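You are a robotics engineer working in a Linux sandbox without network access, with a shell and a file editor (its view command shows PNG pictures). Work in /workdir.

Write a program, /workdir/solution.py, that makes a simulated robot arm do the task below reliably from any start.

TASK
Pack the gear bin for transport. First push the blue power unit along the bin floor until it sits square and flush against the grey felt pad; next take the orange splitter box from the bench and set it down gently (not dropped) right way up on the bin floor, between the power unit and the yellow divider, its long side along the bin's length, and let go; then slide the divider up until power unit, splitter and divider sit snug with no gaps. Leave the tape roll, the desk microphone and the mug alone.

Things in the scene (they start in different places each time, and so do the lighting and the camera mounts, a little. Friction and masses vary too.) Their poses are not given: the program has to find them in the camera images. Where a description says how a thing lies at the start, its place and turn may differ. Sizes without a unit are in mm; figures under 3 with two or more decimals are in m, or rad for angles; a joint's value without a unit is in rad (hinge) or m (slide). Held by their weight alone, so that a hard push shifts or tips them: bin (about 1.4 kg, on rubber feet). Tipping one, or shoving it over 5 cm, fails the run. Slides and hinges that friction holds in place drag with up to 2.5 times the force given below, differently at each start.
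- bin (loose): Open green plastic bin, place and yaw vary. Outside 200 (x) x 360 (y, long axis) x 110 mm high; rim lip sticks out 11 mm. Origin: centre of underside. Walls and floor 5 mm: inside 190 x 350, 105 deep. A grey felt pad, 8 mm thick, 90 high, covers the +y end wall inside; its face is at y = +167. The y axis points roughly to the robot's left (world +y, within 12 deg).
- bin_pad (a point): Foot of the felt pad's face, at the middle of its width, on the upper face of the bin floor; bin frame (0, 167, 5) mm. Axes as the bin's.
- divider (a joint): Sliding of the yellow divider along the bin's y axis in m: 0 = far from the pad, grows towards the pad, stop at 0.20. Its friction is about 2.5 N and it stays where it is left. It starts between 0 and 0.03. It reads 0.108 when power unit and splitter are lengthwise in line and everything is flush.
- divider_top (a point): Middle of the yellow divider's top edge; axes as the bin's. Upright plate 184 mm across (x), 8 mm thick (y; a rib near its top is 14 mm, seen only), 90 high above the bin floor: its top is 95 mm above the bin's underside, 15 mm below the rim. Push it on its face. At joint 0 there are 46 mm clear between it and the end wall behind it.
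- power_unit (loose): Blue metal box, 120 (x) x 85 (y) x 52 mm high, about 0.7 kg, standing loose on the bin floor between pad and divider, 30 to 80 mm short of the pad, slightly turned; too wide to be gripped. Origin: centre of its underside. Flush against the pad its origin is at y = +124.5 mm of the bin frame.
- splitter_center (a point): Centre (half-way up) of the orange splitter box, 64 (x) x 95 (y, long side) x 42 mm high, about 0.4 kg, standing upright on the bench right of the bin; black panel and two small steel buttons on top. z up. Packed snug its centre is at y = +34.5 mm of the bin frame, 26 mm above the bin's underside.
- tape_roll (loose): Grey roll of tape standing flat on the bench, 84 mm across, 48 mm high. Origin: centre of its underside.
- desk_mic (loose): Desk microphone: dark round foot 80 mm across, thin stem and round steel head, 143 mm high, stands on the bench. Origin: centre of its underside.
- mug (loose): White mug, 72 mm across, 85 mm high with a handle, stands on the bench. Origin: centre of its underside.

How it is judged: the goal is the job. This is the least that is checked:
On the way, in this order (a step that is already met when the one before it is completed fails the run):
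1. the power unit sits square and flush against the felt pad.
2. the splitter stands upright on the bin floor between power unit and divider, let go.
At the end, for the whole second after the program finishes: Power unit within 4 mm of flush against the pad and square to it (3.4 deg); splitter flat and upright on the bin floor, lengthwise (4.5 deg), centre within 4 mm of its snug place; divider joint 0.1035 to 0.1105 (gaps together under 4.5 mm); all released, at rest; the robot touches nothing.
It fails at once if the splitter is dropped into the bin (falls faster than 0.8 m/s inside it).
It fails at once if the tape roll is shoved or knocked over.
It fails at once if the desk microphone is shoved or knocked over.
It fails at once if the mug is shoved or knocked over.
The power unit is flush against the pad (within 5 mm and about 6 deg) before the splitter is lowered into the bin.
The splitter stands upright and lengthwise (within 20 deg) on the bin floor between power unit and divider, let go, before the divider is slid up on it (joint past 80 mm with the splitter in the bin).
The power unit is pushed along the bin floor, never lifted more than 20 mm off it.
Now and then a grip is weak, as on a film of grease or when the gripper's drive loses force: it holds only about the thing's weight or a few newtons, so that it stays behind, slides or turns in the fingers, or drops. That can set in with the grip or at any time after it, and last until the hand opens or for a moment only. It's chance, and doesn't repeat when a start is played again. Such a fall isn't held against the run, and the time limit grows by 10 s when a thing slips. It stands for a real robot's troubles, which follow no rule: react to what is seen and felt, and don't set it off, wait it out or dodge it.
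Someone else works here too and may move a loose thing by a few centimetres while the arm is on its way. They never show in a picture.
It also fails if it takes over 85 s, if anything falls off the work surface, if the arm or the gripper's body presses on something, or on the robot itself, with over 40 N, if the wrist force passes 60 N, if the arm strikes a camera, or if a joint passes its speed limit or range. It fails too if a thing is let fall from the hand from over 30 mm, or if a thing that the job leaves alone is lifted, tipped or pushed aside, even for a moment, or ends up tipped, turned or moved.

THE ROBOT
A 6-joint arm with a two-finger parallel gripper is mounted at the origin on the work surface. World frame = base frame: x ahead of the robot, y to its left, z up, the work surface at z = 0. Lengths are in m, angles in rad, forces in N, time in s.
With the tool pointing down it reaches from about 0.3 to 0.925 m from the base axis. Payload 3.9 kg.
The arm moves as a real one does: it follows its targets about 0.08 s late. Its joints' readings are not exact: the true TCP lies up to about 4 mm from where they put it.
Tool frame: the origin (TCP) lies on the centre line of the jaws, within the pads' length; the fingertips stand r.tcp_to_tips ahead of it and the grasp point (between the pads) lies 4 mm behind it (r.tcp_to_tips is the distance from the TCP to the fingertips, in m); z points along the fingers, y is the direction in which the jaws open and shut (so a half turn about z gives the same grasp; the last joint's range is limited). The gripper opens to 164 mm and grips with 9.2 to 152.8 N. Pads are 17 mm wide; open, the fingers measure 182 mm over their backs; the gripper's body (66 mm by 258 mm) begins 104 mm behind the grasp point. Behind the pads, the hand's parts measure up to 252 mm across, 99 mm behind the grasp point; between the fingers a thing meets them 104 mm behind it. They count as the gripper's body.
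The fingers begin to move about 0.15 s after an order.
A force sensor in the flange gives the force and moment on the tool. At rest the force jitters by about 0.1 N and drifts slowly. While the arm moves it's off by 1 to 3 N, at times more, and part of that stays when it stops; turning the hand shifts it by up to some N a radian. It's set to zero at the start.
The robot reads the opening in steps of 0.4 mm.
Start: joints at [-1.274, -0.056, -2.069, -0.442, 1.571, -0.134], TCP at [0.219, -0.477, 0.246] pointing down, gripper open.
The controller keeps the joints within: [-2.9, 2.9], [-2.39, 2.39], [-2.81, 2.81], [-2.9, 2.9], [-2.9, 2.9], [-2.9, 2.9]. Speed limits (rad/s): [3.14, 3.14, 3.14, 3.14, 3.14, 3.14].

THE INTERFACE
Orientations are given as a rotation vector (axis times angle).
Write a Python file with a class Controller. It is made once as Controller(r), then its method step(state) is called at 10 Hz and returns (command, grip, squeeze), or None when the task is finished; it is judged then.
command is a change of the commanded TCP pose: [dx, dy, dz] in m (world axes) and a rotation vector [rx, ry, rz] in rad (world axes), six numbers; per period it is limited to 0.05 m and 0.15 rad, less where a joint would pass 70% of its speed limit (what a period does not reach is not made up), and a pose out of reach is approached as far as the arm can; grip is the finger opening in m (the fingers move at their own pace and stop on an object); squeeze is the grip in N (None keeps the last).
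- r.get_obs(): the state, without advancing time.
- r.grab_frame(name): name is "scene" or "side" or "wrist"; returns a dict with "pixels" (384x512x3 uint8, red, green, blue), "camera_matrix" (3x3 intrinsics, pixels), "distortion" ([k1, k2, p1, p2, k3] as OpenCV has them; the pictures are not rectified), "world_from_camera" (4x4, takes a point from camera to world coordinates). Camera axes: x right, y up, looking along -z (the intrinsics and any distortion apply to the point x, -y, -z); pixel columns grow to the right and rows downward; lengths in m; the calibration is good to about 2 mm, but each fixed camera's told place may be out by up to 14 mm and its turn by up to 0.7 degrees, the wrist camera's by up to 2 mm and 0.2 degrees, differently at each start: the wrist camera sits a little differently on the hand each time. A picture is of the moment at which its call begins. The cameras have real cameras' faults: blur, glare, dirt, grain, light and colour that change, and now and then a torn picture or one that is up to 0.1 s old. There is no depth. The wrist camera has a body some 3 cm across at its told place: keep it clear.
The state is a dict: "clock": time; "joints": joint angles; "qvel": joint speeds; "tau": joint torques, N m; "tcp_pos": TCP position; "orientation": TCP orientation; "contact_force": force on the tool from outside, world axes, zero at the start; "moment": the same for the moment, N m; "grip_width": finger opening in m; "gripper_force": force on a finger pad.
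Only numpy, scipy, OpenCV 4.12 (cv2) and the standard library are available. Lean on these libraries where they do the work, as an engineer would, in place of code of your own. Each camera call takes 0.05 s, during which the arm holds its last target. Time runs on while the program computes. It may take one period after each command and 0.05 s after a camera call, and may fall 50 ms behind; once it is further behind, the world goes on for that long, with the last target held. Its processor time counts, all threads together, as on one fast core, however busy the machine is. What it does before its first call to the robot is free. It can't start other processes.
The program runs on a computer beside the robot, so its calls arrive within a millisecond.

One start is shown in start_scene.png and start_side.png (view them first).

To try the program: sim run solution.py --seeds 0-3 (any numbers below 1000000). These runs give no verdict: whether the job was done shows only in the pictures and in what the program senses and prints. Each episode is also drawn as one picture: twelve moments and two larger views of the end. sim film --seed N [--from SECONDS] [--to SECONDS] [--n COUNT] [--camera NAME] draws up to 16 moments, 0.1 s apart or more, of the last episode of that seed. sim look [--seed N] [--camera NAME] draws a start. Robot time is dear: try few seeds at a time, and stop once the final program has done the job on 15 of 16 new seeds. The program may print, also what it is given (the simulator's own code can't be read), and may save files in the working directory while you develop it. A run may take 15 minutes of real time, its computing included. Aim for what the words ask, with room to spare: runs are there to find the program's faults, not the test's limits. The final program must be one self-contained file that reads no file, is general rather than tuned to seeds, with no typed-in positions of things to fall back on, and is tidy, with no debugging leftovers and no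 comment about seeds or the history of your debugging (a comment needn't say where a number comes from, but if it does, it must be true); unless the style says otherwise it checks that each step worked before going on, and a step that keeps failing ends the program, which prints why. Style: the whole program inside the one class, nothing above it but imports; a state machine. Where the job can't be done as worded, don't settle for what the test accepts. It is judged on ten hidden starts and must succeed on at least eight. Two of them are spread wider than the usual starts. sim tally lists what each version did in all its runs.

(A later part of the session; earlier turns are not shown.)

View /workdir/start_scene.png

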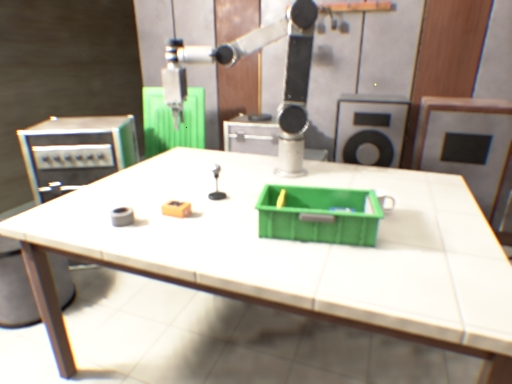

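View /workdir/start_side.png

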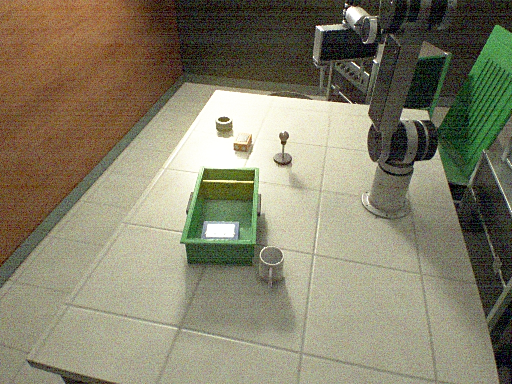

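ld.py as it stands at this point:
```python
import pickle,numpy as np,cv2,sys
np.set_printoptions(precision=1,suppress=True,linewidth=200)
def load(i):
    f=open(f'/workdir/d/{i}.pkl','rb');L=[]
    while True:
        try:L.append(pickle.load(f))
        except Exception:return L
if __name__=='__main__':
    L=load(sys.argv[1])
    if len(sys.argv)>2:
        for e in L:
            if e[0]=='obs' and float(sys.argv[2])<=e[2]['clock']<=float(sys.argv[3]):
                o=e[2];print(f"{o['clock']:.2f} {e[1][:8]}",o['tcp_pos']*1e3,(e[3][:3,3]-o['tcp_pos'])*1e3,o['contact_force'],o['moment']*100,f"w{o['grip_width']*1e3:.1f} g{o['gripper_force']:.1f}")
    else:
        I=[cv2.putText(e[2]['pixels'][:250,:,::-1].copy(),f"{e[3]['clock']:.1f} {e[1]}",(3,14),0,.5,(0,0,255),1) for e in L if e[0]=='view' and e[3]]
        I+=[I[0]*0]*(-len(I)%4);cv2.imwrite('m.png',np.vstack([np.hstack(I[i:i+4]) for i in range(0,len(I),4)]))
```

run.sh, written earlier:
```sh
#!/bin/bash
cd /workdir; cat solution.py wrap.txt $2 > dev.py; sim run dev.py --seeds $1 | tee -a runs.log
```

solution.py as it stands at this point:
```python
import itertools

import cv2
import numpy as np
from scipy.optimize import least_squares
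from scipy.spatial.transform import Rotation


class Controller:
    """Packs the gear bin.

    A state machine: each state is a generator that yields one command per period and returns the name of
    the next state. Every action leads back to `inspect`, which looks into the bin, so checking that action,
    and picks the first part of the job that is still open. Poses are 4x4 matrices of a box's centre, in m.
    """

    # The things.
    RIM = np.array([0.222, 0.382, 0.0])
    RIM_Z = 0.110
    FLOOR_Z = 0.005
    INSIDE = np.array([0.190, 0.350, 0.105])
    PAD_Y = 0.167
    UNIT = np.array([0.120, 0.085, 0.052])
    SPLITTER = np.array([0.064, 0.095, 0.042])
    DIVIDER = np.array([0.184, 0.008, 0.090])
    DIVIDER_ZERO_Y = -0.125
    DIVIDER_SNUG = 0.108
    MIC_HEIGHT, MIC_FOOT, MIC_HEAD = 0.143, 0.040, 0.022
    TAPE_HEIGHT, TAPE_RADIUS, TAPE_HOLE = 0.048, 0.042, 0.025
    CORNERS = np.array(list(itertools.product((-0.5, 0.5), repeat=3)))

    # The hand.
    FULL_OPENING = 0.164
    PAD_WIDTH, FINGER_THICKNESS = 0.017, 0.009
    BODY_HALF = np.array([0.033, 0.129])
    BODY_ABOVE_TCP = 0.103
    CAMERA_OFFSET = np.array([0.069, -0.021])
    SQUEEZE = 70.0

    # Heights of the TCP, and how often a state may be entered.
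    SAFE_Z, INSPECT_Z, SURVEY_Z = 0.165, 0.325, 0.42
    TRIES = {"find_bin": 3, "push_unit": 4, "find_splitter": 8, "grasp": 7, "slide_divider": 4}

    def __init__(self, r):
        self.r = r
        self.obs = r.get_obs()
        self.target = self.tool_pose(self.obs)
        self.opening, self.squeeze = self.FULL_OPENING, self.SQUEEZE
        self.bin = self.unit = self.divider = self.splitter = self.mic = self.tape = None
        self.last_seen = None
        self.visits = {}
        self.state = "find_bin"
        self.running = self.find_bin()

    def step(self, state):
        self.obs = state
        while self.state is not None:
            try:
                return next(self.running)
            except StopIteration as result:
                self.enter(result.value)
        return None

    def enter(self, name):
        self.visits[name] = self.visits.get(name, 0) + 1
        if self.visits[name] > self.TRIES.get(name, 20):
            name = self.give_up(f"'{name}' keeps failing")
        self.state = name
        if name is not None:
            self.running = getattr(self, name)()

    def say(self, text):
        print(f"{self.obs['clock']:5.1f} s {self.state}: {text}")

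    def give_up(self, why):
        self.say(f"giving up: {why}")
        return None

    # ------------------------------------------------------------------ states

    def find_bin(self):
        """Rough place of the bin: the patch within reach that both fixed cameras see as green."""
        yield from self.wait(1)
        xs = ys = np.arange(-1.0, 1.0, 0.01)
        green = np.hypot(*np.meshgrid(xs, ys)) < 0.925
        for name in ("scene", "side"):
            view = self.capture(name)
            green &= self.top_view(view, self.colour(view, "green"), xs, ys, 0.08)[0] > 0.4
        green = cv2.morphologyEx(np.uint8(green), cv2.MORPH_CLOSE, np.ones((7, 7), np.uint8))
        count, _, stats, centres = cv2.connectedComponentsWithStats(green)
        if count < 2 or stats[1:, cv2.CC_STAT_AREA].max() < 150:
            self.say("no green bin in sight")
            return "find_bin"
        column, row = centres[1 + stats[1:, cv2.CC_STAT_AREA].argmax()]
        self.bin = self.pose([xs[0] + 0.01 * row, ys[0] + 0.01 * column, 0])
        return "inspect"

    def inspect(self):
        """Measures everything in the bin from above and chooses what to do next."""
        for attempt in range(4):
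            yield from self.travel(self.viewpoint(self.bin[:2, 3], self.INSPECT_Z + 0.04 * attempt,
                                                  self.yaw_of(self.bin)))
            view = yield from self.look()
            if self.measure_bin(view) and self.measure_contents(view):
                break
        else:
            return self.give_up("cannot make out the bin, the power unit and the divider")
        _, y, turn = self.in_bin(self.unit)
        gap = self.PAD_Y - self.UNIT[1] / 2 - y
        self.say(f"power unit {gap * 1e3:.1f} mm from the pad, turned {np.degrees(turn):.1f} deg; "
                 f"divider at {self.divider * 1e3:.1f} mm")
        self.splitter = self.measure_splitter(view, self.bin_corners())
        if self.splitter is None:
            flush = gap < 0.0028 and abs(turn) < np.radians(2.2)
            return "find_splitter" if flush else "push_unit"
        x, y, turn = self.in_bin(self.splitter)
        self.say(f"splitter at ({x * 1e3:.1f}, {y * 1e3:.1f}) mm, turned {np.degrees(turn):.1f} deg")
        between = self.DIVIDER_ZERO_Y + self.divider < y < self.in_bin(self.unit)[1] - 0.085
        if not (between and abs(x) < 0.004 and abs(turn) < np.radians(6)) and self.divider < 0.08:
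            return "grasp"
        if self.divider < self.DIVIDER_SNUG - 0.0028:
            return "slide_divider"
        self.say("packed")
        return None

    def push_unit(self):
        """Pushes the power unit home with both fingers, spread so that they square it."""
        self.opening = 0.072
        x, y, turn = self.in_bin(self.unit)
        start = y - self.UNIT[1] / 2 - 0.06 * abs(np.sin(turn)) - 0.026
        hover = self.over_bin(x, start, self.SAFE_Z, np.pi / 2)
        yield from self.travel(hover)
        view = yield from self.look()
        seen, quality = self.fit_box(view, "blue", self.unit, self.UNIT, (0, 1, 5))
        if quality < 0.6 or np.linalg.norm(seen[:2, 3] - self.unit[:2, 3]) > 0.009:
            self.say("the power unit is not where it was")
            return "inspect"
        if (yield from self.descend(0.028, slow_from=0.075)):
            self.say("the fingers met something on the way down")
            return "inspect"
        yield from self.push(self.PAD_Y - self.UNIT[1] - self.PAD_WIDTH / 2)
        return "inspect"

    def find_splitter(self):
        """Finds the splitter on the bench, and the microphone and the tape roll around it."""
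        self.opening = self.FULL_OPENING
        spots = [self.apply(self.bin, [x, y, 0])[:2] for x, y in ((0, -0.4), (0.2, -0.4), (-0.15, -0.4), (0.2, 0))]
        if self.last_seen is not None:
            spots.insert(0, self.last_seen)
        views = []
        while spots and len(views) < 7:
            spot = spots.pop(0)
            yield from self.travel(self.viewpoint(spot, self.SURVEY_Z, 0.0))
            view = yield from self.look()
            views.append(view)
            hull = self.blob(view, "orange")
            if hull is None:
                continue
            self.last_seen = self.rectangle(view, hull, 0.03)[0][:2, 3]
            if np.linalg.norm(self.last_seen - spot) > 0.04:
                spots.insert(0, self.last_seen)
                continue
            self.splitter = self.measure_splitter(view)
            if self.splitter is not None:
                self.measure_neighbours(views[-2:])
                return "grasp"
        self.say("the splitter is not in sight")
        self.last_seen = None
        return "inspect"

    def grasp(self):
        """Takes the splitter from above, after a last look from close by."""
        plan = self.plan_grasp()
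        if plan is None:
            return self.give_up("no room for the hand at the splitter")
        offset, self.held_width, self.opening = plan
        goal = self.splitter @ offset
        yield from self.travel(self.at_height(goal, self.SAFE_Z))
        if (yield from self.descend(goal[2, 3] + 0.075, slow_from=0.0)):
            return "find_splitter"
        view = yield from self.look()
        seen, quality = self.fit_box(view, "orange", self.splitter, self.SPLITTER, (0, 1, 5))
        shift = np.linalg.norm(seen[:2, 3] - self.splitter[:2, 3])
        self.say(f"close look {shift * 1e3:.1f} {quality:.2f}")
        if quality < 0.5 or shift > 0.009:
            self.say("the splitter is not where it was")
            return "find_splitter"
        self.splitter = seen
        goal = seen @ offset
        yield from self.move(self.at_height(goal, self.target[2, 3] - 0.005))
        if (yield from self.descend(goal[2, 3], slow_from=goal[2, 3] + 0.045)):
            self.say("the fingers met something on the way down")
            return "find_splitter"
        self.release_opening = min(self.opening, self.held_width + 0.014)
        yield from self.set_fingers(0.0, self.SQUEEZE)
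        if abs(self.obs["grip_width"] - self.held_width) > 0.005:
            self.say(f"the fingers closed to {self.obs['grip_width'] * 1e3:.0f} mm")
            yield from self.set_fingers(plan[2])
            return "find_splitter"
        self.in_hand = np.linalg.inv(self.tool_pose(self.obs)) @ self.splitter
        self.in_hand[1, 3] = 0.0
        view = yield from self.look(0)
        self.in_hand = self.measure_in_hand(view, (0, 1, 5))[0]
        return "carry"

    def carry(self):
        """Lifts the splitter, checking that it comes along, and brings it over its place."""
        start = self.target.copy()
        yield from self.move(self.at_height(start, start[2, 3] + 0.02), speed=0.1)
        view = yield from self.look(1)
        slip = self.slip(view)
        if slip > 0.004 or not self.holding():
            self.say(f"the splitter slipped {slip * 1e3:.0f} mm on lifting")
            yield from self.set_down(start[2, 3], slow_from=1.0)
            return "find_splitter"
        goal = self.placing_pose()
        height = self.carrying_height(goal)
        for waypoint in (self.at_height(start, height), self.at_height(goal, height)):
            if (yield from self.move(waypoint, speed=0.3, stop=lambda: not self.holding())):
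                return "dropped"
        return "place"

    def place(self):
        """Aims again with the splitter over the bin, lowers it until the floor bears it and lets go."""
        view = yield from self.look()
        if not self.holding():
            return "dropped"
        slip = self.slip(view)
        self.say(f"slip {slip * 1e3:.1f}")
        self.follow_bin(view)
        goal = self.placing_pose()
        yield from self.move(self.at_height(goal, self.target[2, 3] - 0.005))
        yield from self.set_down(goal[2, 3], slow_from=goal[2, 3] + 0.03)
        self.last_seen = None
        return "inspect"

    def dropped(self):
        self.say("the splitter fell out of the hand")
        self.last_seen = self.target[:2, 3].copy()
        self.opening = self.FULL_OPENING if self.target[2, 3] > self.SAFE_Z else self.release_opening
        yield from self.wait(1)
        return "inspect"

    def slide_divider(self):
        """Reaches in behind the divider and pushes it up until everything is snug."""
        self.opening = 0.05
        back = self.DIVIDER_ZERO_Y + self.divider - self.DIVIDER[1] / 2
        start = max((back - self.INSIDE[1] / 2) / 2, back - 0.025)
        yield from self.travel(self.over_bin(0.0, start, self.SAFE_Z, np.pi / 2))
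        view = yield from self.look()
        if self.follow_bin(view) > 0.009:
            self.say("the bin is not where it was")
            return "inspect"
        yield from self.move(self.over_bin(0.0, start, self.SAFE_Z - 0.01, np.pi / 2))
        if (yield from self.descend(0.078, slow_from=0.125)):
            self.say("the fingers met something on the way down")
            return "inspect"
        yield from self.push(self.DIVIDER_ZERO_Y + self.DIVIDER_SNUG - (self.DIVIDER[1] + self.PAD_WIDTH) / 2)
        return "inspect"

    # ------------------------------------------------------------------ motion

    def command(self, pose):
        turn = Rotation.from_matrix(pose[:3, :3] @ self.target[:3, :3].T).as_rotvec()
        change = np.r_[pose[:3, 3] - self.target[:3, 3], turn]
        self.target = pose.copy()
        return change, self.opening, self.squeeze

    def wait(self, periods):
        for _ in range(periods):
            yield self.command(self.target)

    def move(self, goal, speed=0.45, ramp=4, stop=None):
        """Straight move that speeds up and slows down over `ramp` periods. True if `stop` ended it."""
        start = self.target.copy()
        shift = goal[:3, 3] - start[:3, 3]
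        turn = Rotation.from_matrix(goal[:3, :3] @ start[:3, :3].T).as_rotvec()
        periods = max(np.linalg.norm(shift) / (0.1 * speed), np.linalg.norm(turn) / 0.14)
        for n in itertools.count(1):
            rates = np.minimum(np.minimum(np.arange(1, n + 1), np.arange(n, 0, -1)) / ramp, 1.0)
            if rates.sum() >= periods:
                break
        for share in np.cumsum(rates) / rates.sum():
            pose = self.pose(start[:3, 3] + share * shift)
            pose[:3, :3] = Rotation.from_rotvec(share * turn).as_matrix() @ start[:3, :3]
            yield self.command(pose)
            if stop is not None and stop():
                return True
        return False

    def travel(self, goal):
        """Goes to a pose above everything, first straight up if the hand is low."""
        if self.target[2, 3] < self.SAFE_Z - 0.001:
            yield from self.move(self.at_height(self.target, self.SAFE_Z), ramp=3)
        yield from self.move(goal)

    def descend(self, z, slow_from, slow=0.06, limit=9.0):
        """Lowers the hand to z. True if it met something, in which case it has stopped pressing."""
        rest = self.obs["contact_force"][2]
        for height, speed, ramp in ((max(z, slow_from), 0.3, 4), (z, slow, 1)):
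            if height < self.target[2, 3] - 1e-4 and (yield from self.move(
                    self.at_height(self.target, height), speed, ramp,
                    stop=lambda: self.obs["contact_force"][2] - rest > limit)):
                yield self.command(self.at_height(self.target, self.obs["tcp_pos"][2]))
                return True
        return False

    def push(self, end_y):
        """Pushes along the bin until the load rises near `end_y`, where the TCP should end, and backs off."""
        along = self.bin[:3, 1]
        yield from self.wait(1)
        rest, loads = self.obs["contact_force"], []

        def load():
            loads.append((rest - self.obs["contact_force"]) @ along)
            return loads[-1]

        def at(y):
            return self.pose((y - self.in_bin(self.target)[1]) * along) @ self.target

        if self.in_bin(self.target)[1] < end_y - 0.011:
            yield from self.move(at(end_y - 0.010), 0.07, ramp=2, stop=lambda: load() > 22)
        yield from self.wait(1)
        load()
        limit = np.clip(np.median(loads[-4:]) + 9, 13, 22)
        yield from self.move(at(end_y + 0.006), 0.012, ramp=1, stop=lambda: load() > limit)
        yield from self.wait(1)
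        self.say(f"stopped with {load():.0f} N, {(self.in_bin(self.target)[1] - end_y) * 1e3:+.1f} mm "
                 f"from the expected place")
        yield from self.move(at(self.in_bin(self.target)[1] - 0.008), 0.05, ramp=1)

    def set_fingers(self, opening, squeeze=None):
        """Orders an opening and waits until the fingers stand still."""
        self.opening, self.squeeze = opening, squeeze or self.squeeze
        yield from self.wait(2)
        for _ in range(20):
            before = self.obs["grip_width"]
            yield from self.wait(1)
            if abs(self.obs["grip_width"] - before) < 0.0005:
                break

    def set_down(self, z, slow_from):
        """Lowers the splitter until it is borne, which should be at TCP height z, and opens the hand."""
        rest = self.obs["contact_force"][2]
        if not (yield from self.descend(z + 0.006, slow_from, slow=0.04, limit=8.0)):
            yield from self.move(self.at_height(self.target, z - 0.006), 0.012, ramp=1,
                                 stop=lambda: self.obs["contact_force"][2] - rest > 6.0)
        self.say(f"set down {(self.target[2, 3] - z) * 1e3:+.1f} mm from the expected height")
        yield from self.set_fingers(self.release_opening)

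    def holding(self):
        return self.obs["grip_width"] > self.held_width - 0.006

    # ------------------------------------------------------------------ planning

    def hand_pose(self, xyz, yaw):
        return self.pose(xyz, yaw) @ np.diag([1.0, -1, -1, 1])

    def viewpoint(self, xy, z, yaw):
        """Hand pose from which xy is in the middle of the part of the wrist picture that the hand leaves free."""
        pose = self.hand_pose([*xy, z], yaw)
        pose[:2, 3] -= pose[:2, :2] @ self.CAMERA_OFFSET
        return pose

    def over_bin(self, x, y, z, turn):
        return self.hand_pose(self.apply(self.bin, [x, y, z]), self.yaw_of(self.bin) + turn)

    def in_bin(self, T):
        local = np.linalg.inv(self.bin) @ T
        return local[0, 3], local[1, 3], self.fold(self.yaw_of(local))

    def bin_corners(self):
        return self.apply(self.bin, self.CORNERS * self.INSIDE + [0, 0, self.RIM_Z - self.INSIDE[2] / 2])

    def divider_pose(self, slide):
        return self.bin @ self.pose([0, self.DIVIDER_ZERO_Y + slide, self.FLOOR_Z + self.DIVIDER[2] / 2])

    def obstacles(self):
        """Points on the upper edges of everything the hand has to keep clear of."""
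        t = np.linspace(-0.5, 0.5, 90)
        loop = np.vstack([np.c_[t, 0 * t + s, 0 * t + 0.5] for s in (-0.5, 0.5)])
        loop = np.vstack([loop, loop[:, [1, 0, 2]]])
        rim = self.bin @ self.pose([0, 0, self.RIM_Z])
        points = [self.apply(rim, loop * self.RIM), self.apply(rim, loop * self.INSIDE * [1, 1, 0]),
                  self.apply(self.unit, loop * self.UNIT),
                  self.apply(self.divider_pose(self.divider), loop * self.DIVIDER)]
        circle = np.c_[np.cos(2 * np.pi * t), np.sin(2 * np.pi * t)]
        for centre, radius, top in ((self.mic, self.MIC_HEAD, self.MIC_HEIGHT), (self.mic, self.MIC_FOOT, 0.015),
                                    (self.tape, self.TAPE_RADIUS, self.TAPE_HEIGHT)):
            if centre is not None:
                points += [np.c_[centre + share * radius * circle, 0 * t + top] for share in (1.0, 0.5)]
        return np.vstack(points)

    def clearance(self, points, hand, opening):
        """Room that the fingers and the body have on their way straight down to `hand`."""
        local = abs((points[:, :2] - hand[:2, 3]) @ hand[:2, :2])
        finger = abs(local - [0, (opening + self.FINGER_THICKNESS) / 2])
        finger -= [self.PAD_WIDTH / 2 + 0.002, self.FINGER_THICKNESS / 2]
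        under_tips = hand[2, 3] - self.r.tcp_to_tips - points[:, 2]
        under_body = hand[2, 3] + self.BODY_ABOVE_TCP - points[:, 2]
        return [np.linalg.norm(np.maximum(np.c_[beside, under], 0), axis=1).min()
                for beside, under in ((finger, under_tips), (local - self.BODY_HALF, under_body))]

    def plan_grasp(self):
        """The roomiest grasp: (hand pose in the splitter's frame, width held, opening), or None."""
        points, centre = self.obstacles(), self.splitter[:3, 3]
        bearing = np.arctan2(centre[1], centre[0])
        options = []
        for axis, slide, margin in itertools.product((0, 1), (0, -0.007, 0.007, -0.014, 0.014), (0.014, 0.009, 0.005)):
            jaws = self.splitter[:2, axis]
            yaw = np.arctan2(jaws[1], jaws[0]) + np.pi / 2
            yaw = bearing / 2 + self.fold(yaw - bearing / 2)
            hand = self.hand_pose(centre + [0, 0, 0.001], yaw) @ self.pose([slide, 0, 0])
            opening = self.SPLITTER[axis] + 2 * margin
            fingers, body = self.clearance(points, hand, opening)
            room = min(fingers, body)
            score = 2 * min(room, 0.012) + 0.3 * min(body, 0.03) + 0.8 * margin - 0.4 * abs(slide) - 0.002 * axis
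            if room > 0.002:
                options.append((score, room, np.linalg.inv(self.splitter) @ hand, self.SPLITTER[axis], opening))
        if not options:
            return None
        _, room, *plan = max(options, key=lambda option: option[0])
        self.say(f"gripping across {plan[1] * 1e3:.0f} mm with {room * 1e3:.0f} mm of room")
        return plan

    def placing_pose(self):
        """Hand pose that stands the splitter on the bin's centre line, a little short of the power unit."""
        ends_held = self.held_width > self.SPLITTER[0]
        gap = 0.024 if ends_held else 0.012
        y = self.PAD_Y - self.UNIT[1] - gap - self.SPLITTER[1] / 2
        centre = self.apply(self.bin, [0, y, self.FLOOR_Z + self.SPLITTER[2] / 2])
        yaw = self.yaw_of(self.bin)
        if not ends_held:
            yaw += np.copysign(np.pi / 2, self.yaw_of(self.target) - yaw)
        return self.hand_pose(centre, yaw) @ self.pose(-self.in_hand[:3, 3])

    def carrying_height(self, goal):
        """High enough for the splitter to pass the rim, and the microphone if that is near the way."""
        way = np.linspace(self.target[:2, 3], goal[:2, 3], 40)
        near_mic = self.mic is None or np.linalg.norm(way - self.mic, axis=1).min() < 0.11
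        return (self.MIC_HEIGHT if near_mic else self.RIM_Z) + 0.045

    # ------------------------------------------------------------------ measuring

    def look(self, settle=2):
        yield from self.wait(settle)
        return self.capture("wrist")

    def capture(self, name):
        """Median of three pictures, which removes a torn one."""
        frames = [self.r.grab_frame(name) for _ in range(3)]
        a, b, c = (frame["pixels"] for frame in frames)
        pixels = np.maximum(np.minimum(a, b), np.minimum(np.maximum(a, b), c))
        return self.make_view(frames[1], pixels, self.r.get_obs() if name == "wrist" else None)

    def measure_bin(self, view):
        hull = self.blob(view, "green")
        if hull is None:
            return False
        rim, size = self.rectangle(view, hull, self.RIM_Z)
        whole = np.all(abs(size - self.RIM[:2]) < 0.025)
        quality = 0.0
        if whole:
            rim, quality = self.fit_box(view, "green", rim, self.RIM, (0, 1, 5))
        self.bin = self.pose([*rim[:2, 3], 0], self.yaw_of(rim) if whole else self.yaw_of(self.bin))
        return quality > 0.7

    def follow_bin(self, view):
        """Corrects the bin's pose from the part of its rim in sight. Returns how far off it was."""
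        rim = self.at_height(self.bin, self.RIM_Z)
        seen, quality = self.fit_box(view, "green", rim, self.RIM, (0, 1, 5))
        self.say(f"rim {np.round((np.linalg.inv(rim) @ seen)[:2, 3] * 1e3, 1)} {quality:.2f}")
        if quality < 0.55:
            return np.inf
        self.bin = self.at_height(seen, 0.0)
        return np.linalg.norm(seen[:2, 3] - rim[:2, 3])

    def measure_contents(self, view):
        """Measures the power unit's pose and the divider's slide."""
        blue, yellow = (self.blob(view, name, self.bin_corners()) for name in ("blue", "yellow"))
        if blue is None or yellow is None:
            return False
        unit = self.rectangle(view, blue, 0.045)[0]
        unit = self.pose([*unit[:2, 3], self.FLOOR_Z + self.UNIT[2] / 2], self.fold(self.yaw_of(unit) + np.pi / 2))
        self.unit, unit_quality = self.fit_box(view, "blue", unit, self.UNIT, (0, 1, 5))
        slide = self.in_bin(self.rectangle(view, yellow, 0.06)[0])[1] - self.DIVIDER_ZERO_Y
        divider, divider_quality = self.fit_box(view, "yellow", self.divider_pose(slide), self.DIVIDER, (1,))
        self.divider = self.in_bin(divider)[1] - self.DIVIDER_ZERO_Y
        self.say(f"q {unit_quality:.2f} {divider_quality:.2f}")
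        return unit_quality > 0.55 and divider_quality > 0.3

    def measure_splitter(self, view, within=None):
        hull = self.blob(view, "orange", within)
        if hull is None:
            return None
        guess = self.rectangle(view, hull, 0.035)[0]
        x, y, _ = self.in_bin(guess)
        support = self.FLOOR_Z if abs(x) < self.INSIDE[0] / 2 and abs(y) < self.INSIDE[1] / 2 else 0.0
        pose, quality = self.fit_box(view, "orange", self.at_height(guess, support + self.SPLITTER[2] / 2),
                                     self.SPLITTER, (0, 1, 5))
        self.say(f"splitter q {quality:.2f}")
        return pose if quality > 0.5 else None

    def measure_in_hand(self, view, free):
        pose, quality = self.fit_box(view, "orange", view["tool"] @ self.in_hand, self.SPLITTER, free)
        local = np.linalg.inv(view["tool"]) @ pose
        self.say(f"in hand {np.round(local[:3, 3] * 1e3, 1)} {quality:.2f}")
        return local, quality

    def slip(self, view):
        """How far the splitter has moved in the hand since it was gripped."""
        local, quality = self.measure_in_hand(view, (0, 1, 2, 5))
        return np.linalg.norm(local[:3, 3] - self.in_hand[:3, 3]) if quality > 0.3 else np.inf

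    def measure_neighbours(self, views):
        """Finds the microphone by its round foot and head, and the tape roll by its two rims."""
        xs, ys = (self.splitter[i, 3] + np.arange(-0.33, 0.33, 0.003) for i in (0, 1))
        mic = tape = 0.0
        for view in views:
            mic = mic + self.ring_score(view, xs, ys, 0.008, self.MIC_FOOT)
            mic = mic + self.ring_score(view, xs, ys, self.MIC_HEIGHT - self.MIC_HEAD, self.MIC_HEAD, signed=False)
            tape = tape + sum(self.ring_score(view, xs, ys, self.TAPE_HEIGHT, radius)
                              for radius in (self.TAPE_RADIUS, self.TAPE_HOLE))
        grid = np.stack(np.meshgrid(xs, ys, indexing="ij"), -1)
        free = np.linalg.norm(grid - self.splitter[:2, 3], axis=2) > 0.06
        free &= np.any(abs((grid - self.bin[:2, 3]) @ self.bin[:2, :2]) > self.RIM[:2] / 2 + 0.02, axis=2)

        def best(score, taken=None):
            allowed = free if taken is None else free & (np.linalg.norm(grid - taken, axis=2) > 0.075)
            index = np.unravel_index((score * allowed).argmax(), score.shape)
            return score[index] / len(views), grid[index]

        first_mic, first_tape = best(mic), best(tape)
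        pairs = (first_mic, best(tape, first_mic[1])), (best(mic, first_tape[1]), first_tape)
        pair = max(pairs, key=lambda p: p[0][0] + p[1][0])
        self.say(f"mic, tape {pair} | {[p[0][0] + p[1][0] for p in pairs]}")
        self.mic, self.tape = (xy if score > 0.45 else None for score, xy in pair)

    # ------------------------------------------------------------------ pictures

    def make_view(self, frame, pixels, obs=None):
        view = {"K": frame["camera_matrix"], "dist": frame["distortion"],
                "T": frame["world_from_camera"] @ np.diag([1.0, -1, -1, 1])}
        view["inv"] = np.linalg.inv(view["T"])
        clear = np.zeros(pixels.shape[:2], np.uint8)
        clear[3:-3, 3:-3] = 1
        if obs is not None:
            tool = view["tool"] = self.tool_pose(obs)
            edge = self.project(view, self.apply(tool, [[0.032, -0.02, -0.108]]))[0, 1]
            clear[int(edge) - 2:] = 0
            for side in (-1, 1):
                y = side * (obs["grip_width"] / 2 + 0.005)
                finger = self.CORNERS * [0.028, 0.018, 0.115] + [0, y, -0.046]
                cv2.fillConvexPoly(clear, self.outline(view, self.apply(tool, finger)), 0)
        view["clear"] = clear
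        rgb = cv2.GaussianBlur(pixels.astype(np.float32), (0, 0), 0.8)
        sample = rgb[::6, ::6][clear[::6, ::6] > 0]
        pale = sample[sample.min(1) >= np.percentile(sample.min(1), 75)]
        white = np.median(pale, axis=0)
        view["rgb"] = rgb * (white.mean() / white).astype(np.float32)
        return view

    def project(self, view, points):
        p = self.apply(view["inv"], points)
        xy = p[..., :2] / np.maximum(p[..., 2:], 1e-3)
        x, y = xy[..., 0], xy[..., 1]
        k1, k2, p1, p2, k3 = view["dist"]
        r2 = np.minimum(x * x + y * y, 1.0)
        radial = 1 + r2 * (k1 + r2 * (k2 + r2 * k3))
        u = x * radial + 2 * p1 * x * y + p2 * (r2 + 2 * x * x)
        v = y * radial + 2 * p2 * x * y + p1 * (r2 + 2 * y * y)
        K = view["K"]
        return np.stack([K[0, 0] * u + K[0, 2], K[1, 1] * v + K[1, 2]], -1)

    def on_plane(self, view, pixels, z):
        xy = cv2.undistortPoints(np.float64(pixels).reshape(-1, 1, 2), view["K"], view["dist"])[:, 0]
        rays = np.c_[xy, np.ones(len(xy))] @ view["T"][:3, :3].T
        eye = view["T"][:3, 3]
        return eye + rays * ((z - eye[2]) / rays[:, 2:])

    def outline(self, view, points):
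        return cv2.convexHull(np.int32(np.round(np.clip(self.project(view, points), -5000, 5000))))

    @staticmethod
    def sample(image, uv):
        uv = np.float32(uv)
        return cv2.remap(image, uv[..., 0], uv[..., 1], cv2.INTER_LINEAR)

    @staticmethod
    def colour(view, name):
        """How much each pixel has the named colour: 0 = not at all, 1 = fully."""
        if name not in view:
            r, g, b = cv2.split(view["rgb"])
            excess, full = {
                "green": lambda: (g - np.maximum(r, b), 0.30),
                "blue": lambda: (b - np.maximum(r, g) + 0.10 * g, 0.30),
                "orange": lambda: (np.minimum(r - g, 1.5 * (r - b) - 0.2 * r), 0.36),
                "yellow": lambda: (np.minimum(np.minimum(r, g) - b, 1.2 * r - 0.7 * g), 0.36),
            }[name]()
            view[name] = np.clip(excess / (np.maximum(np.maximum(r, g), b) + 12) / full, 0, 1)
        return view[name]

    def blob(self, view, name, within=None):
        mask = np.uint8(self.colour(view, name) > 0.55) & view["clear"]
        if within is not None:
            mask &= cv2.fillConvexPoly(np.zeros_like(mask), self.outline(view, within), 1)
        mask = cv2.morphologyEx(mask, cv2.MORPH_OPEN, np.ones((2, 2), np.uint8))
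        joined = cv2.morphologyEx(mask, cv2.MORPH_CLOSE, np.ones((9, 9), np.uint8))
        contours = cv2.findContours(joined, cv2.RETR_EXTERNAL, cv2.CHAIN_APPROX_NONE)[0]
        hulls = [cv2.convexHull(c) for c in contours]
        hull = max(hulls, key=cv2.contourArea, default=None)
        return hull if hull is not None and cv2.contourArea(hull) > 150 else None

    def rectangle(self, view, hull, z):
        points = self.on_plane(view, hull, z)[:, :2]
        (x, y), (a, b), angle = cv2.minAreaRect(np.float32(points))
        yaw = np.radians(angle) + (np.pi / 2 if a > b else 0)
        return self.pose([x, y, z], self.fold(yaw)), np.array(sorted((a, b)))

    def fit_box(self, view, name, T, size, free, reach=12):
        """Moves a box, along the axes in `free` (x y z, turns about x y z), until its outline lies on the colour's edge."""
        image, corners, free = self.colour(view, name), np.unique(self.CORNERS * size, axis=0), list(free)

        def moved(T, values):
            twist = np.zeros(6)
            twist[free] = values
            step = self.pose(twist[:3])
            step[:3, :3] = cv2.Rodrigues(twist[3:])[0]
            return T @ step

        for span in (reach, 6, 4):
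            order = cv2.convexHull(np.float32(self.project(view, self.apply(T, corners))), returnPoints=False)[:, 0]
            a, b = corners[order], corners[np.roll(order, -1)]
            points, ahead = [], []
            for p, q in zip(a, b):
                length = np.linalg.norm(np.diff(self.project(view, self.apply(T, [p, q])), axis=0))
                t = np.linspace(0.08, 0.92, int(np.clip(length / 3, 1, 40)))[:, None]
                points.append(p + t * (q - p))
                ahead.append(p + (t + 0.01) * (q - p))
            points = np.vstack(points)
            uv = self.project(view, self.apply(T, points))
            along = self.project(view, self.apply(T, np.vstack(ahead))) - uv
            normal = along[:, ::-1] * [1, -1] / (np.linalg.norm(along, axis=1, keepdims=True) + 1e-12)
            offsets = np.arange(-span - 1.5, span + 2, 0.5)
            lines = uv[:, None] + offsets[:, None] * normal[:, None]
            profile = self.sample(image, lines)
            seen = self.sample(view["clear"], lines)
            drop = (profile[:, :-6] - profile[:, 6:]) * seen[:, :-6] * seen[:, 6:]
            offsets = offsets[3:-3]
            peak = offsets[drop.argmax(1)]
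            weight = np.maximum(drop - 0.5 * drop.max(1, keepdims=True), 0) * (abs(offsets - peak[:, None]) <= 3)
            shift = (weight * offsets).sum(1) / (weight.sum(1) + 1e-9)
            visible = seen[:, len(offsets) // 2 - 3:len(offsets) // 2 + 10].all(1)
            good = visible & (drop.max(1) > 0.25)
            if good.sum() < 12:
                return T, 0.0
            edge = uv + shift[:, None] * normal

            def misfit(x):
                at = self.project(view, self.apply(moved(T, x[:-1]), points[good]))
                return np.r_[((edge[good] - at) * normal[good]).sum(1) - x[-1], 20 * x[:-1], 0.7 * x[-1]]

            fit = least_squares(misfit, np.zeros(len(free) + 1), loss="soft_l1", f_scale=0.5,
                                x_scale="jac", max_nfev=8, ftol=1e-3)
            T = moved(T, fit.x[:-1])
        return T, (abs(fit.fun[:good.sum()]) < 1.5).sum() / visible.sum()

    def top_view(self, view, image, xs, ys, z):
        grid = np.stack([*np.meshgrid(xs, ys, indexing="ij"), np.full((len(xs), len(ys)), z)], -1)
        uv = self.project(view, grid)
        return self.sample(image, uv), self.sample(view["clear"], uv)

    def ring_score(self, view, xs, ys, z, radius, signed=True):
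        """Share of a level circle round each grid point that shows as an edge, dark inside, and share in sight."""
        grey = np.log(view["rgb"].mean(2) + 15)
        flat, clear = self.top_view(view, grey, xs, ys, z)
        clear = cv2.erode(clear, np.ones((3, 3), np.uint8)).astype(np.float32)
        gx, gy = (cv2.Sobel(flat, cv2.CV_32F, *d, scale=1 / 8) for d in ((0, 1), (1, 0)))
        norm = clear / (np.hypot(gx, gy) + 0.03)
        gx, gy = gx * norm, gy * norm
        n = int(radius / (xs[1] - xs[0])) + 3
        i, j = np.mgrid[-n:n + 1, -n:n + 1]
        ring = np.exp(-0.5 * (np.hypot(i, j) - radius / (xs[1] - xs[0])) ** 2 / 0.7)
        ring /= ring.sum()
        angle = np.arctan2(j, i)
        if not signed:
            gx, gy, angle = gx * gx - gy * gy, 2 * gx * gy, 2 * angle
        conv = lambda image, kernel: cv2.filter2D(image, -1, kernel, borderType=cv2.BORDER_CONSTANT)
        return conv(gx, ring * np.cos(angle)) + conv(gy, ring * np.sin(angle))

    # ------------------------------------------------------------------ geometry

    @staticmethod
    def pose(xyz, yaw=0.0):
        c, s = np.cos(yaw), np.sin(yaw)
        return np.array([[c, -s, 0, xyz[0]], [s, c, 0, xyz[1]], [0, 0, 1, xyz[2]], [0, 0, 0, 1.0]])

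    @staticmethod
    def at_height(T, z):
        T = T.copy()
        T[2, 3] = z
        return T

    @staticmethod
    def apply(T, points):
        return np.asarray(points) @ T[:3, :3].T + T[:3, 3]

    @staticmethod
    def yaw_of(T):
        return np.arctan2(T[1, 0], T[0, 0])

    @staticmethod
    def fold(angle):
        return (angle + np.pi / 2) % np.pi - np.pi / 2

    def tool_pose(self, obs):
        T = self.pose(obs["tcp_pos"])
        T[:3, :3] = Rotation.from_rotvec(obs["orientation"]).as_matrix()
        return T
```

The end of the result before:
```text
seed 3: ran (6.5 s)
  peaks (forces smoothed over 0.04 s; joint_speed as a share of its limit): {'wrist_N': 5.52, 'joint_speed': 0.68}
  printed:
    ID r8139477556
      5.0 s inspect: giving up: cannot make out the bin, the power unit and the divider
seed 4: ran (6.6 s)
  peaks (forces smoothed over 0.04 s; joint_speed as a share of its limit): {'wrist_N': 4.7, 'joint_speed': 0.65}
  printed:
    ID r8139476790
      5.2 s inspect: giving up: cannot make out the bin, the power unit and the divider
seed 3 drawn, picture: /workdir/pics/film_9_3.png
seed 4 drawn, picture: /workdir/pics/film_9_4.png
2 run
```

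```bash
cd /workdir; python3 ld.py r8139477556;  python3 ld.py r8139477556 0 6
```

View /workdir/m.png

```text
0.00 find_bin [ 219.1 -476.6  245.9] [0. 0. 0.] [0. 0. 0.] [-0.4  0.1  0.3] w164.0 g0.0
0.10 find_bin [ 219.1 -476.6  245.9] [0. 0. 0.] [-0.1  0.  -0.1] [ 0.   0.5 -0.1] w164.0 g0.0
0.50 inspect [ 215.9 -478.2  246.1] [-6.5 -3.7  1.1] [ 0.9 -0.6 -0.6] [  8.  -14.6   0.2] w164.0 g0.0
0.60 inspect [ 203.7 -484.8  248. ] [-13.5  -7.4   1.9] [ 1.1  1.2 -0.5] [  7.4 -14.3  -0.9] w164.0 g0.0
0.70 inspect [ 181.9 -496.8  251.1] [-20.5 -10.9   2.7] [ 2.   1.1 -0.5] [  7.  -16.1  -1.2] w164.0 g0.0
0.80 inspect [ 150.4 -514.1  255.5] [-27.6 -14.3   3.5] [ 1.5  1.  -2.1] [  5.4 -17.   -0.8] w164.0 g0.0
0.90 inspect [ 112.5 -534.7  260.9] [-28.3 -14.4   3.5] [ 0.7  1.2 -1.6] [-1.7 -2.3 -0.1] w164.0 g0.0
1.00 inspect [  73.9 -555.5  266.2] [-28.2 -14.3   3.4] [-0.3  0.3 -1.1] [-2.1 -1.3 -0.6] w164.0 g0.0
1.10 inspect [  35.3 -576.2  271.5] [-28.1 -14.3   3.4] [ 0.6  0.3 -1.1] [-1.1 -1.2 -0.9] w164.0 g0.0
1.20 inspect [  -3.3 -596.9  276.8] [-28.1 -14.3   3.4] [-0.5 -0.4 -1.3] [-2.4 -0.1 -0.1] w164.0 g0.0
1.30 inspect [ -41.8 -617.7  282.1] [-28.1 -14.2   3.4] [-0.2 -0.4 -0.6] [-1.2 -0.7 -0.1] w164.0 g0.0
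1.40 inspect [ -80.4 -638.4  287.3] [-28.  -14.2   3.4] [-0.3 -0.6 -0.9] [-1.6  0.4 -0.4] w164.0 g0.0
1.50 inspect [-119.  -659.1  292.6] [-28.  -14.2   3.4] [-1.5 -0.1 -1.5] [-2.2  0.6 -1.3] w164.0 g0.0
1.60 inspect [-157.5 -679.9  297.9] [-28.  -14.1   3.3] [-1.1 -1.3  1.2] [-2.1  0.2 -0.4] w164.0 g0.0
1.70 inspect [-196.1 -700.7  303.2] [-27.9 -14.    3.3] [-0.3 -0.1  1. ] [-3.7  2.1 -0.9] w164.0 g0.0
1.80 inspect [-234.7 -721.5  308.6] [-27.8 -13.9   3.3] [-0.6 -1.  -0.6] [-3.5  2.5 -0.9] w164.0 g0.0
1.90 inspect [-273.4 -742.4  313.9] [-27.7 -13.7   3.1] [-1.  -1.3 -1.9] [-4.   4.3 -0.8] w164.0 g0.0
2.00 inspect [-309.  -761.   318.4] [-21.  -10.6   2.7] [-3.2 -0.5  0.5] [-8.9 20.8 -0.2] w164.0 g0.0
2.10 inspect [-335.4 -774.6  321.4] [-13.9  -7.4   2.3] [-4.1 -1.  -0.5] [-7.1 22.1  0.2] w164.0 g0.0
2.20 inspect [-351.9 -783.1  323.2] [-7.  -4.1  1.8] [-3.2  0.2 -1.1] [-4.6 21.6  0.9] w164.0 g0.0
2.30 inspect [-358.7 -786.6  323.8] [-0.2 -0.6  1.2] [-2.8 -0.8 -0.9] [-4.5 20.9  0.1] w164.0 g0.0
2.40 inspect [-359.  -787.2  324.8] [0.1 0.  0.2] [-1.4 -0.5  0.2] [-0.8  1.1 -0.9] w164.0 g0.0
2.65 inspect [-360.8 -790.7  327.3] [-3.6 -5.1 -0.3] [-0.5  1.2 -1. ] [11.1 -3.3 -0.6] w164.0 g0.0
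2.75 inspect [-367.7 -802.9  331.3] [ -7.9 -10.2  -0.3] [-0.3  0.3  0.2] [ 4.1 -2.6  0.2] w164.0 g0.0
2.85 inspect [-377.5 -818.5  334.8] [-14.8 -20.5   2.2] [-1.4 -1.4  0. ] [-14.5  11.2   0.2] w164.0 g0.0
2.95 inspect [-385.3 -829.4  333.7] [-29.2 -44.1  11.3] [-1.9 -0.8  0.7] [-7.5  5.3 -0.3] w164.0 g0.0
3.05 inspect [-390.1 -832.7  321.9] [-46.8 -75.5  31.1] [-3.1 -2.4 -2.7] [-17.1  18.2  -0.2] w164.0 g0.0
3.15 inspect [-393.  -834.9  318.9] [-60.5 -99.2  40.1] [-0.4  1.7  0.8] [ 18.8 -12.   -0.2] w164.0 g0.0
3.25 inspect [-398.5 -840.5  315.4] [ -66.2 -110.8   47.6] [-1.7 -1.  -1.7] [ 1.1  6.  -1.2] w164.0 g0.0
3.35 inspect [-402.8 -845.3  313.5] [ -67.4 -114.7   51.5] [-2.  -0.7 -0.7] [-1.1  6.3  0. ] w164.0 g0.0
3.45 inspect [-404.8 -847.1  311.3] [ -65.4 -112.8   53.7] [-2.1 -0.3 -2.1] [ 6.7  4.6 -0.5] w164.0 g0.0
3.55 inspect [-405.1 -847.6  311.5] [ -65.1 -112.4   53.5] [-1.6  0.2 -0.3] [ 6.6  0.5 -0.4] w164.0 g0.0
3.80 inspect [-405.7 -847.5  312.1] [ -68.3 -118.3   57.3] [-1.2  0.5 -1.5] [11.  -3.  -0.5] w164.0 g0.0
3.90 inspect [-407.1 -847.9  312.8] [ -74.3 -129.5   65.6] [-1.8 -0.6 -1.7] [ 2.3  3.8 -0.5] w164.0 g0.0
4.00 inspect [-407.9 -847.   317.1] [ -84.7 -147.8   74.6] [-0.6 -0.1  0.3] [13.3 -4.5 -0.1] w164.0 g0.0
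4.10 inspect [-409.2 -847.   321.4] [ -90.9 -159.5   79.1] [-1.6  0.1  0.2] [14.6 -3.5 -0.7] w164.0 g0.0
4.20 inspect [-411.5 -848.8  325.2] [ -92.4 -163.5   79.8] [-0.9 -0.1  0.2] [ 9.4 -0.3 -0.5] w164.0 g0.0
4.30 inspect [-412.6 -849.4  325. ] [ -91.3 -162.9   80. ] [-1.5  0.1 -1.1] [14.  -0.  -1.2] w164.0 g0.0
4.40 inspect [-412.7 -849.6  324.9] [ -91.2 -162.7   80.1] [-1.9 -0.2 -0.5] [13.2 -1.7 -0.3] w164.0 g0.0
4.65 inspect [-412.6 -849.3  326.3] [ -94.  -167.1   88.7] [-2.   0.1 -2.7] [13.4 -2.7  0.4] w164.0 g0.0
4.75 inspect [-411.8 -846.5  332.6] [-100.1 -178.2  102.4] [-1.8 -1.3 -3.7] [ 4.9  3.9 -0.7] w164.0 g0.0
4.85 inspect [-411.  -844.3  348.8] [-103.5 -184.6   96.2] [-1.4  0.9  1.6] [15.9 -5.9  0. ] w164.0 g0.0
4.95 inspect [-410.9 -843.2  353.6] [-103.6 -185.7   91.4] [-2.2  0.2 -0.6] [21.7 -4.  -0.8] w164.0 g0.0
5.05 inspect [-411.  -843.1  352. ] [-103.6 -185.8   93. ] [-1.3 -0.3 -1.6] [17.2 -3.5 -0.2] w164.0 g0.0
```

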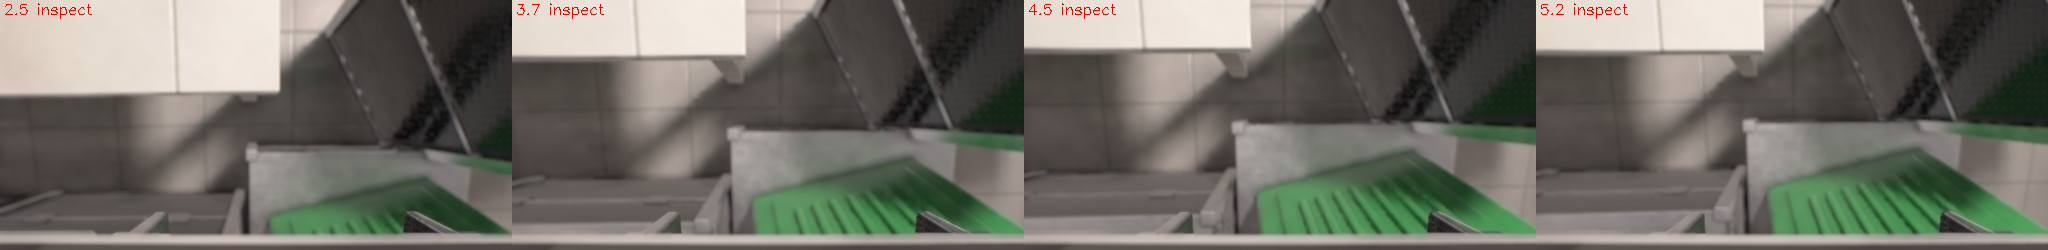

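```bash
cd /workdir; python3 - <<'E'
s=open('solution.py').read()
s=s.replace('''        xs = ys = np.arange(-1.0, 1.0, 0.01)
''','''        xs, ys = np.arange(0.15, 1.0, 0.01), np.arange(-1.0, 1.0, 0.01)
''').replace("np.hypot(*np.meshgrid(xs, ys)) < 0.925","np.hypot(*np.meshgrid(ys, xs)) < self.REACH").replace("the patch within reach that both","the patch ahead of the robot that both")
s=s.replace("    # The hand.\n","    # The robot.\n    REACH = 0.925\n")
s=s.replace('''self.CAMERA_OFFSET
        return pose''','''self.CAMERA_OFFSET
        radius = np.linalg.norm(pose[:2, 3])
        pose[:2, 3] *= np.clip(radius, 0.31, self.REACH - 0.13) / radius
        return pose''')
open('solution.py','w').write(s)
E
./run.sh 3-4
```

```text
seed 3: ran (66.02 s, 0.47 s of it while the program computed)
  peaks (forces smoothed over 0.04 s; joint_speed as a share of its limit): {'wrist_N': 17.43, 'joint_speed': 0.46}; upsets: ['splitter was moved 25 mm at 14.9 s']
  printed:
    ID r8171042896
      2.6 s inspect: q 0.99 0.89
      2.6 s inspect: power unit 59.1 mm from the pad, turned -5.2 deg; divider at 8.6 mm
      8.8 s push_unit: stopped with 11 N, +2.6 mm from the expected place
     11.2 s inspect: q 0.95 0.84
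     11.2 s inspect: power unit -1.5 mm from the pad, turned 0.0 deg; divider at 8.9 mm
     13.9 s find_splitter: splitter q 0.90
     13.9 s find_splitter: mic, tape ((np.float32(1.1433933), array([ 0.59290321, -0.20978724])), (np.float32(0.8646337), array([ 0.46990321, -0.42278724]))) | [np.float32(2.008027), np.float32(2.008027)]
     13.9 s grasp: gripping across 64 mm with 25 mm of room
     16.4 s grasp: close look 26.0 0.78
     16.4 s grasp: the splitter is not where it was
     18.6 s find_splitter: splitter q 1.00
     18.6 s find_splitter: mic, tape ((np.float32(1.0302378), array([ 0.59247757, -0.2100255 ])), (np.float32(1.0436513), array([ 0.46947757, -0.4230255 ]))) | [np.float32(1.8555553), np.float32(2.0738893)]
     18.6 s grasp: gripping across 95 mm with 33 mm of room
     20.5 s grasp: close look 2.9 0.95
     22.3 s grasp: in hand [ 3.1 -1.5  1.4] 0.74
     23.1 s carry: in hand [  6.1   2.7 -13.3] 0.41
     23.1 s carry: the splitter slipped 16 mm on lifting
     24.2 s carry: set down -1.2 mm from the expected height
     26.4 s find_splitter: splitter q 0.95
     26.4 s find_splitter: mic, tape ((np.float32(1.0694654), array([ 0.59320903, -0.21024132])), (np.float32(1.044805), array([ 0.46720903, -0.42324132]))) | [np.float32(1.8070011), np.float32(2.1142704)]
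     26.4 s grasp: gripping across 95 mm with 34 mm of room
     28.4 s grasp: close look 2.8 0.92
     30.3 s grasp: in hand [-3.9  0.8  1.4] 0.45
     31.1 s carry: in hand [-1.4  0.2 -3.3] 0.55
     31.1 s carry: the splitter slipped 5 mm on lifting
     32.2 s carry: set down -1.2 mm from the expected height
     34.4 s find_splitter: splitter q 0.97
     34.4 s find_splitter: mic, tape ((np.float32(1.063425), array([ 0.59123082, -0.21084888])), (np.float32(1.0561056), array([ 0.46823082, -0.42384888]))) | [np.float32(1.800868), np.float32(2.1195307)]
     34.4 s grasp: gripping across 95 mm with 34 mm of room
     36.3 s grasp: close look 2.5 0.91
     38.3 s grasp: in hand [-4.2  0.8  1.4] 0.51
     39.0 s carry: in hand [-2.4  0.2 -2.6] 0.52
     39.0 s carry: the splitter slipped 4 mm on lifting
     40.2 s carry: set down -1.2 mm from the expected height
     42.4 s find_splitter: splitter q 0.98
     42.4 s find_splitter: mic, tape ((np.float32(1.0600574), array([ 0.59229904, -0.21142271])), (np.float32(1.066139), array([ 0.46929904, -0.42142271]))) | [np.float32(1.779857), np.float32(2.1261964)]
     42.4 s grasp: gripping across 95 mm with 31 mm of room
     44.3 s grasp: close look 2.7 0.93
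     46.2 s grasp: in hand [-4.   0.8  1.4] 0.51
     47.0 s carry: in hand [-1.4  0.1 -3.8] 0.55
     47.0 s carry: the splitter slipped 6 mm on lifting
     48.2 s carry: set down -2.4 mm from the expected height
     50.4 s find_splitter: splitter q 0.98
     50.4 s find_splitter: mic, tape ((np.float32(1.0672117), array([ 0.59312892, -0.20913986])), (np.float32(1.0315782), array([ 0.46712892, -0.42213986]))) | [np.float32(2.09879), np.float32(2.09879)]
     50.4 s grasp: gripping across 95 mm with 33 mm of room
     52.3 s grasp: close look 3.7 0.73
     54.3 s grasp: in hand [-2.1  1.1  1.4] 0.47
     55.0 s carry: in hand [-0.4  0.6 -1. ] 0.49
     58.3 s place: in hand [  2.8   0.7 -14.7] 0.56
     58.3 s place: slip 16.8
     58.3 s place: rim [-0.4 -0.5] 0.88
     60.6 s place: set down -1.6 mm from the expected height
     62.6 s inspect: q 0.93 0.00
     63.3 s inspect: q 0.96 0.00
     63.9 s inspect: q 0.99 0.00
     64.6 s inspect: q 0.97 0.00
     64.6 s inspect: giving up: cannot make out the bin, the power unit and the divider
seed 4: ran (71.33 s, 0.68 s of it while the program computed)
  peaks (forces smoothed over 0.04 s; joint_speed as a share of its limit): {'wrist_N': 12.61, 'joint_speed': 0.44}
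  printed:
    ID r8171043686
      2.5 s inspect: q 1.00 0.89
      2.5 s inspect: power unit 62.5 mm from the pad, turned -4.9 deg; divider at 9.9 mm
      8.9 s push_unit: stopped with 10 N, +6.0 mm from the expected place
     11.4 s inspect: q 0.99 0.80
     11.4 s inspect: power unit -0.5 mm from the pad, turned 0.0 deg; divider at 5.0 mm
     14.0 s find_splitter: splitter q 1.00
     14.0 s find_splitter: mic, tape ((np.float32(1.0209069), array([ 0.44063772, -0.20662364])), (np.float32(1.0896337), array([ 0.50963772, -0.37762364]))) | [np.float32(2.1105406), np.float32(2.1105406)]
     14.0 s grasp: gripping across 95 mm with 12 mm of room
     15.9 s grasp: close look 5.5 0.88
     17.9 s grasp: in hand [-0.1  1.   1.4] 0.47
     18.6 s carry: in hand [ 3.9 -0.9 -6.9] 0.74
     18.6 s carry: the splitter slipped 9 mm on lifting
     19.8 s carry: set down -1.2 mm from the expected height
     22.0 s find_splitter: splitter q 1.00
     22.0 s find_splitter: mic, tape ((np.float32(1.0123388), array([ 0.43847552, -0.20664471])), (np.float32(1.0888557), array([ 0.51047552, -0.37764471]))) | [np.float32(2.1011944), np.float32(2.1011944)]
     22.0 s grasp: gripping across 95 mm with 12 mm of room
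     23.9 s grasp: close look 5.3 0.88
     25.9 s grasp: in hand [-0.   1.   1.4] 0.51
     26.6 s carry: in hand [ 3.1 -0.5 -6. ] 0.93
     26.6 s carry: the splitter slipped 8 mm on lifting
     27.8 s carry: set down -1.2 mm from the expected height
     30.0 s find_splitter: splitter q 1.00
     30.0 s find_splitter: mic, tape ((np.float32(1.0148156), array([ 0.43953251, -0.20672729])), (np.float32(1.0850483), array([ 0.50853251, -0.37772729]))) | [np.float32(2.099864), np.float32(2.099864)]
     30.0 s grasp: gripping across 95 mm with 12 mm of room
     31.9 s grasp: close look 5.2 0.85
     33.8 s grasp: in hand [-0.3  0.8  1.4] 0.49
     34.6 s carry: in hand [ 3.2 -0.6 -5.6] 0.79
     34.6 s carry: the splitter slipped 8 mm on lifting
     35.7 s carry: set down -1.2 mm from the expected height
     37.9 s find_splitter: splitter q 1.00
     37.9 s find_splitter: mic, tape ((np.float32(1.0197575), array([ 0.44064197, -0.20686523])), (np.float32(1.0804794), array([ 0.50964197, -0.37786523]))) | [np.float32(2.100237), np.float32(2.100237)]
     37.9 s grasp: gripping across 95 mm with 12 mm of room
     39.8 s grasp: close look 5.2 0.85
     41.8 s grasp: in hand [-0.3  0.8  1.4] 0.47
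     42.5 s carry: in hand [ 1.9  0.  -3.1] 0.86
     42.5 s carry: the splitter slipped 5 mm on lifting
     43.7 s carry: set down -1.2 mm from the expected height
     45.9 s find_splitter: splitter q 1.00
     45.9 s find_splitter: mic, tape ((np.float32(0.99728096), array([ 0.43856432, -0.20698542])), (np.float32(1.0839446), array([ 0.51056432, -0.37798542]))) | [np.float32(2.0812254), np.float32(2.0812254)]
     45.9 s grasp: gripping across 95 mm with 12 mm of room
     47.8 s grasp: close look 4.8 0.84
     49.8 s grasp: in hand [-0.8  0.8  1.4] 0.50
     50.5 s carry: in hand [ 1.4 -0.1 -2.7] 0.77
     50.5 s carry: the splitter slipped 5 mm on lifting
     51.7 s carry: set down -1.2 mm from the expected height
     53.9 s find_splitter: splitter q 1.00
     53.9 s find_splitter: mic, tape ((np.float32(1.0120523), array([ 0.43959931, -0.20714129])), (np.float32(1.0885408), array([ 0.50859931, -0.37814129]))) | [np.float32(2.100593), np.float32(2.100593)]
     53.9 s grasp: gripping across 95 mm with 12 mm of room
     55.8 s grasp: close look 5.3 0.85
     57.8 s grasp: in hand [-0.2  1.   1.4] 0.49
     58.5 s carry: in hand [ 2.8 -0.3 -4.7] 0.78
     58.5 s carry: the splitter slipped 7 mm on lifting
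     59.7 s carry: set down -1.2 mm from the expected height
     61.9 s find_splitter: splitter q 1.00
     61.9 s find_splitter: mic, tape ((np.float32(1.0069886), array([ 0.44060605, -0.2072539 ])), (np.float32(1.0975635), array([ 0.50960605, -0.3782539 ]))) | [np.float32(2.1045523), np.float32(2.1045523)]
     61.9 s grasp: gripping across 95 mm with 12 mm of room
     63.8 s grasp: close look 5.3 0.85
     65.7 s grasp: in hand [-0.2  0.9  1.4] 0.47
     66.5 s carry: in hand [ 3.1 -0.5 -5.1] 0.79
     66.5 s carry: the splitter slipped 7 mm on lifting
     67.6 s carry: set down -1.2 mm from the expected height
     69.8 s find_splitter: splitter q 1.00
     69.8 s find_splitter: mic, tape ((np.float32(0.9819694), array([ 0.43850167, -0.20736624])), (np.float32(1.096507), array([ 0.51050167, -0.37836624]))) | [np.float32(2.0784764), np.float32(2.0784764)]
     69.8 s find_splitter: giving up: 'grasp' keeps failing
seed 3 drawn, picture: /workdir/pics/film_11_3.png
seed 4 drawn, picture: /workdir/pics/film_11_4.png
2 run
```

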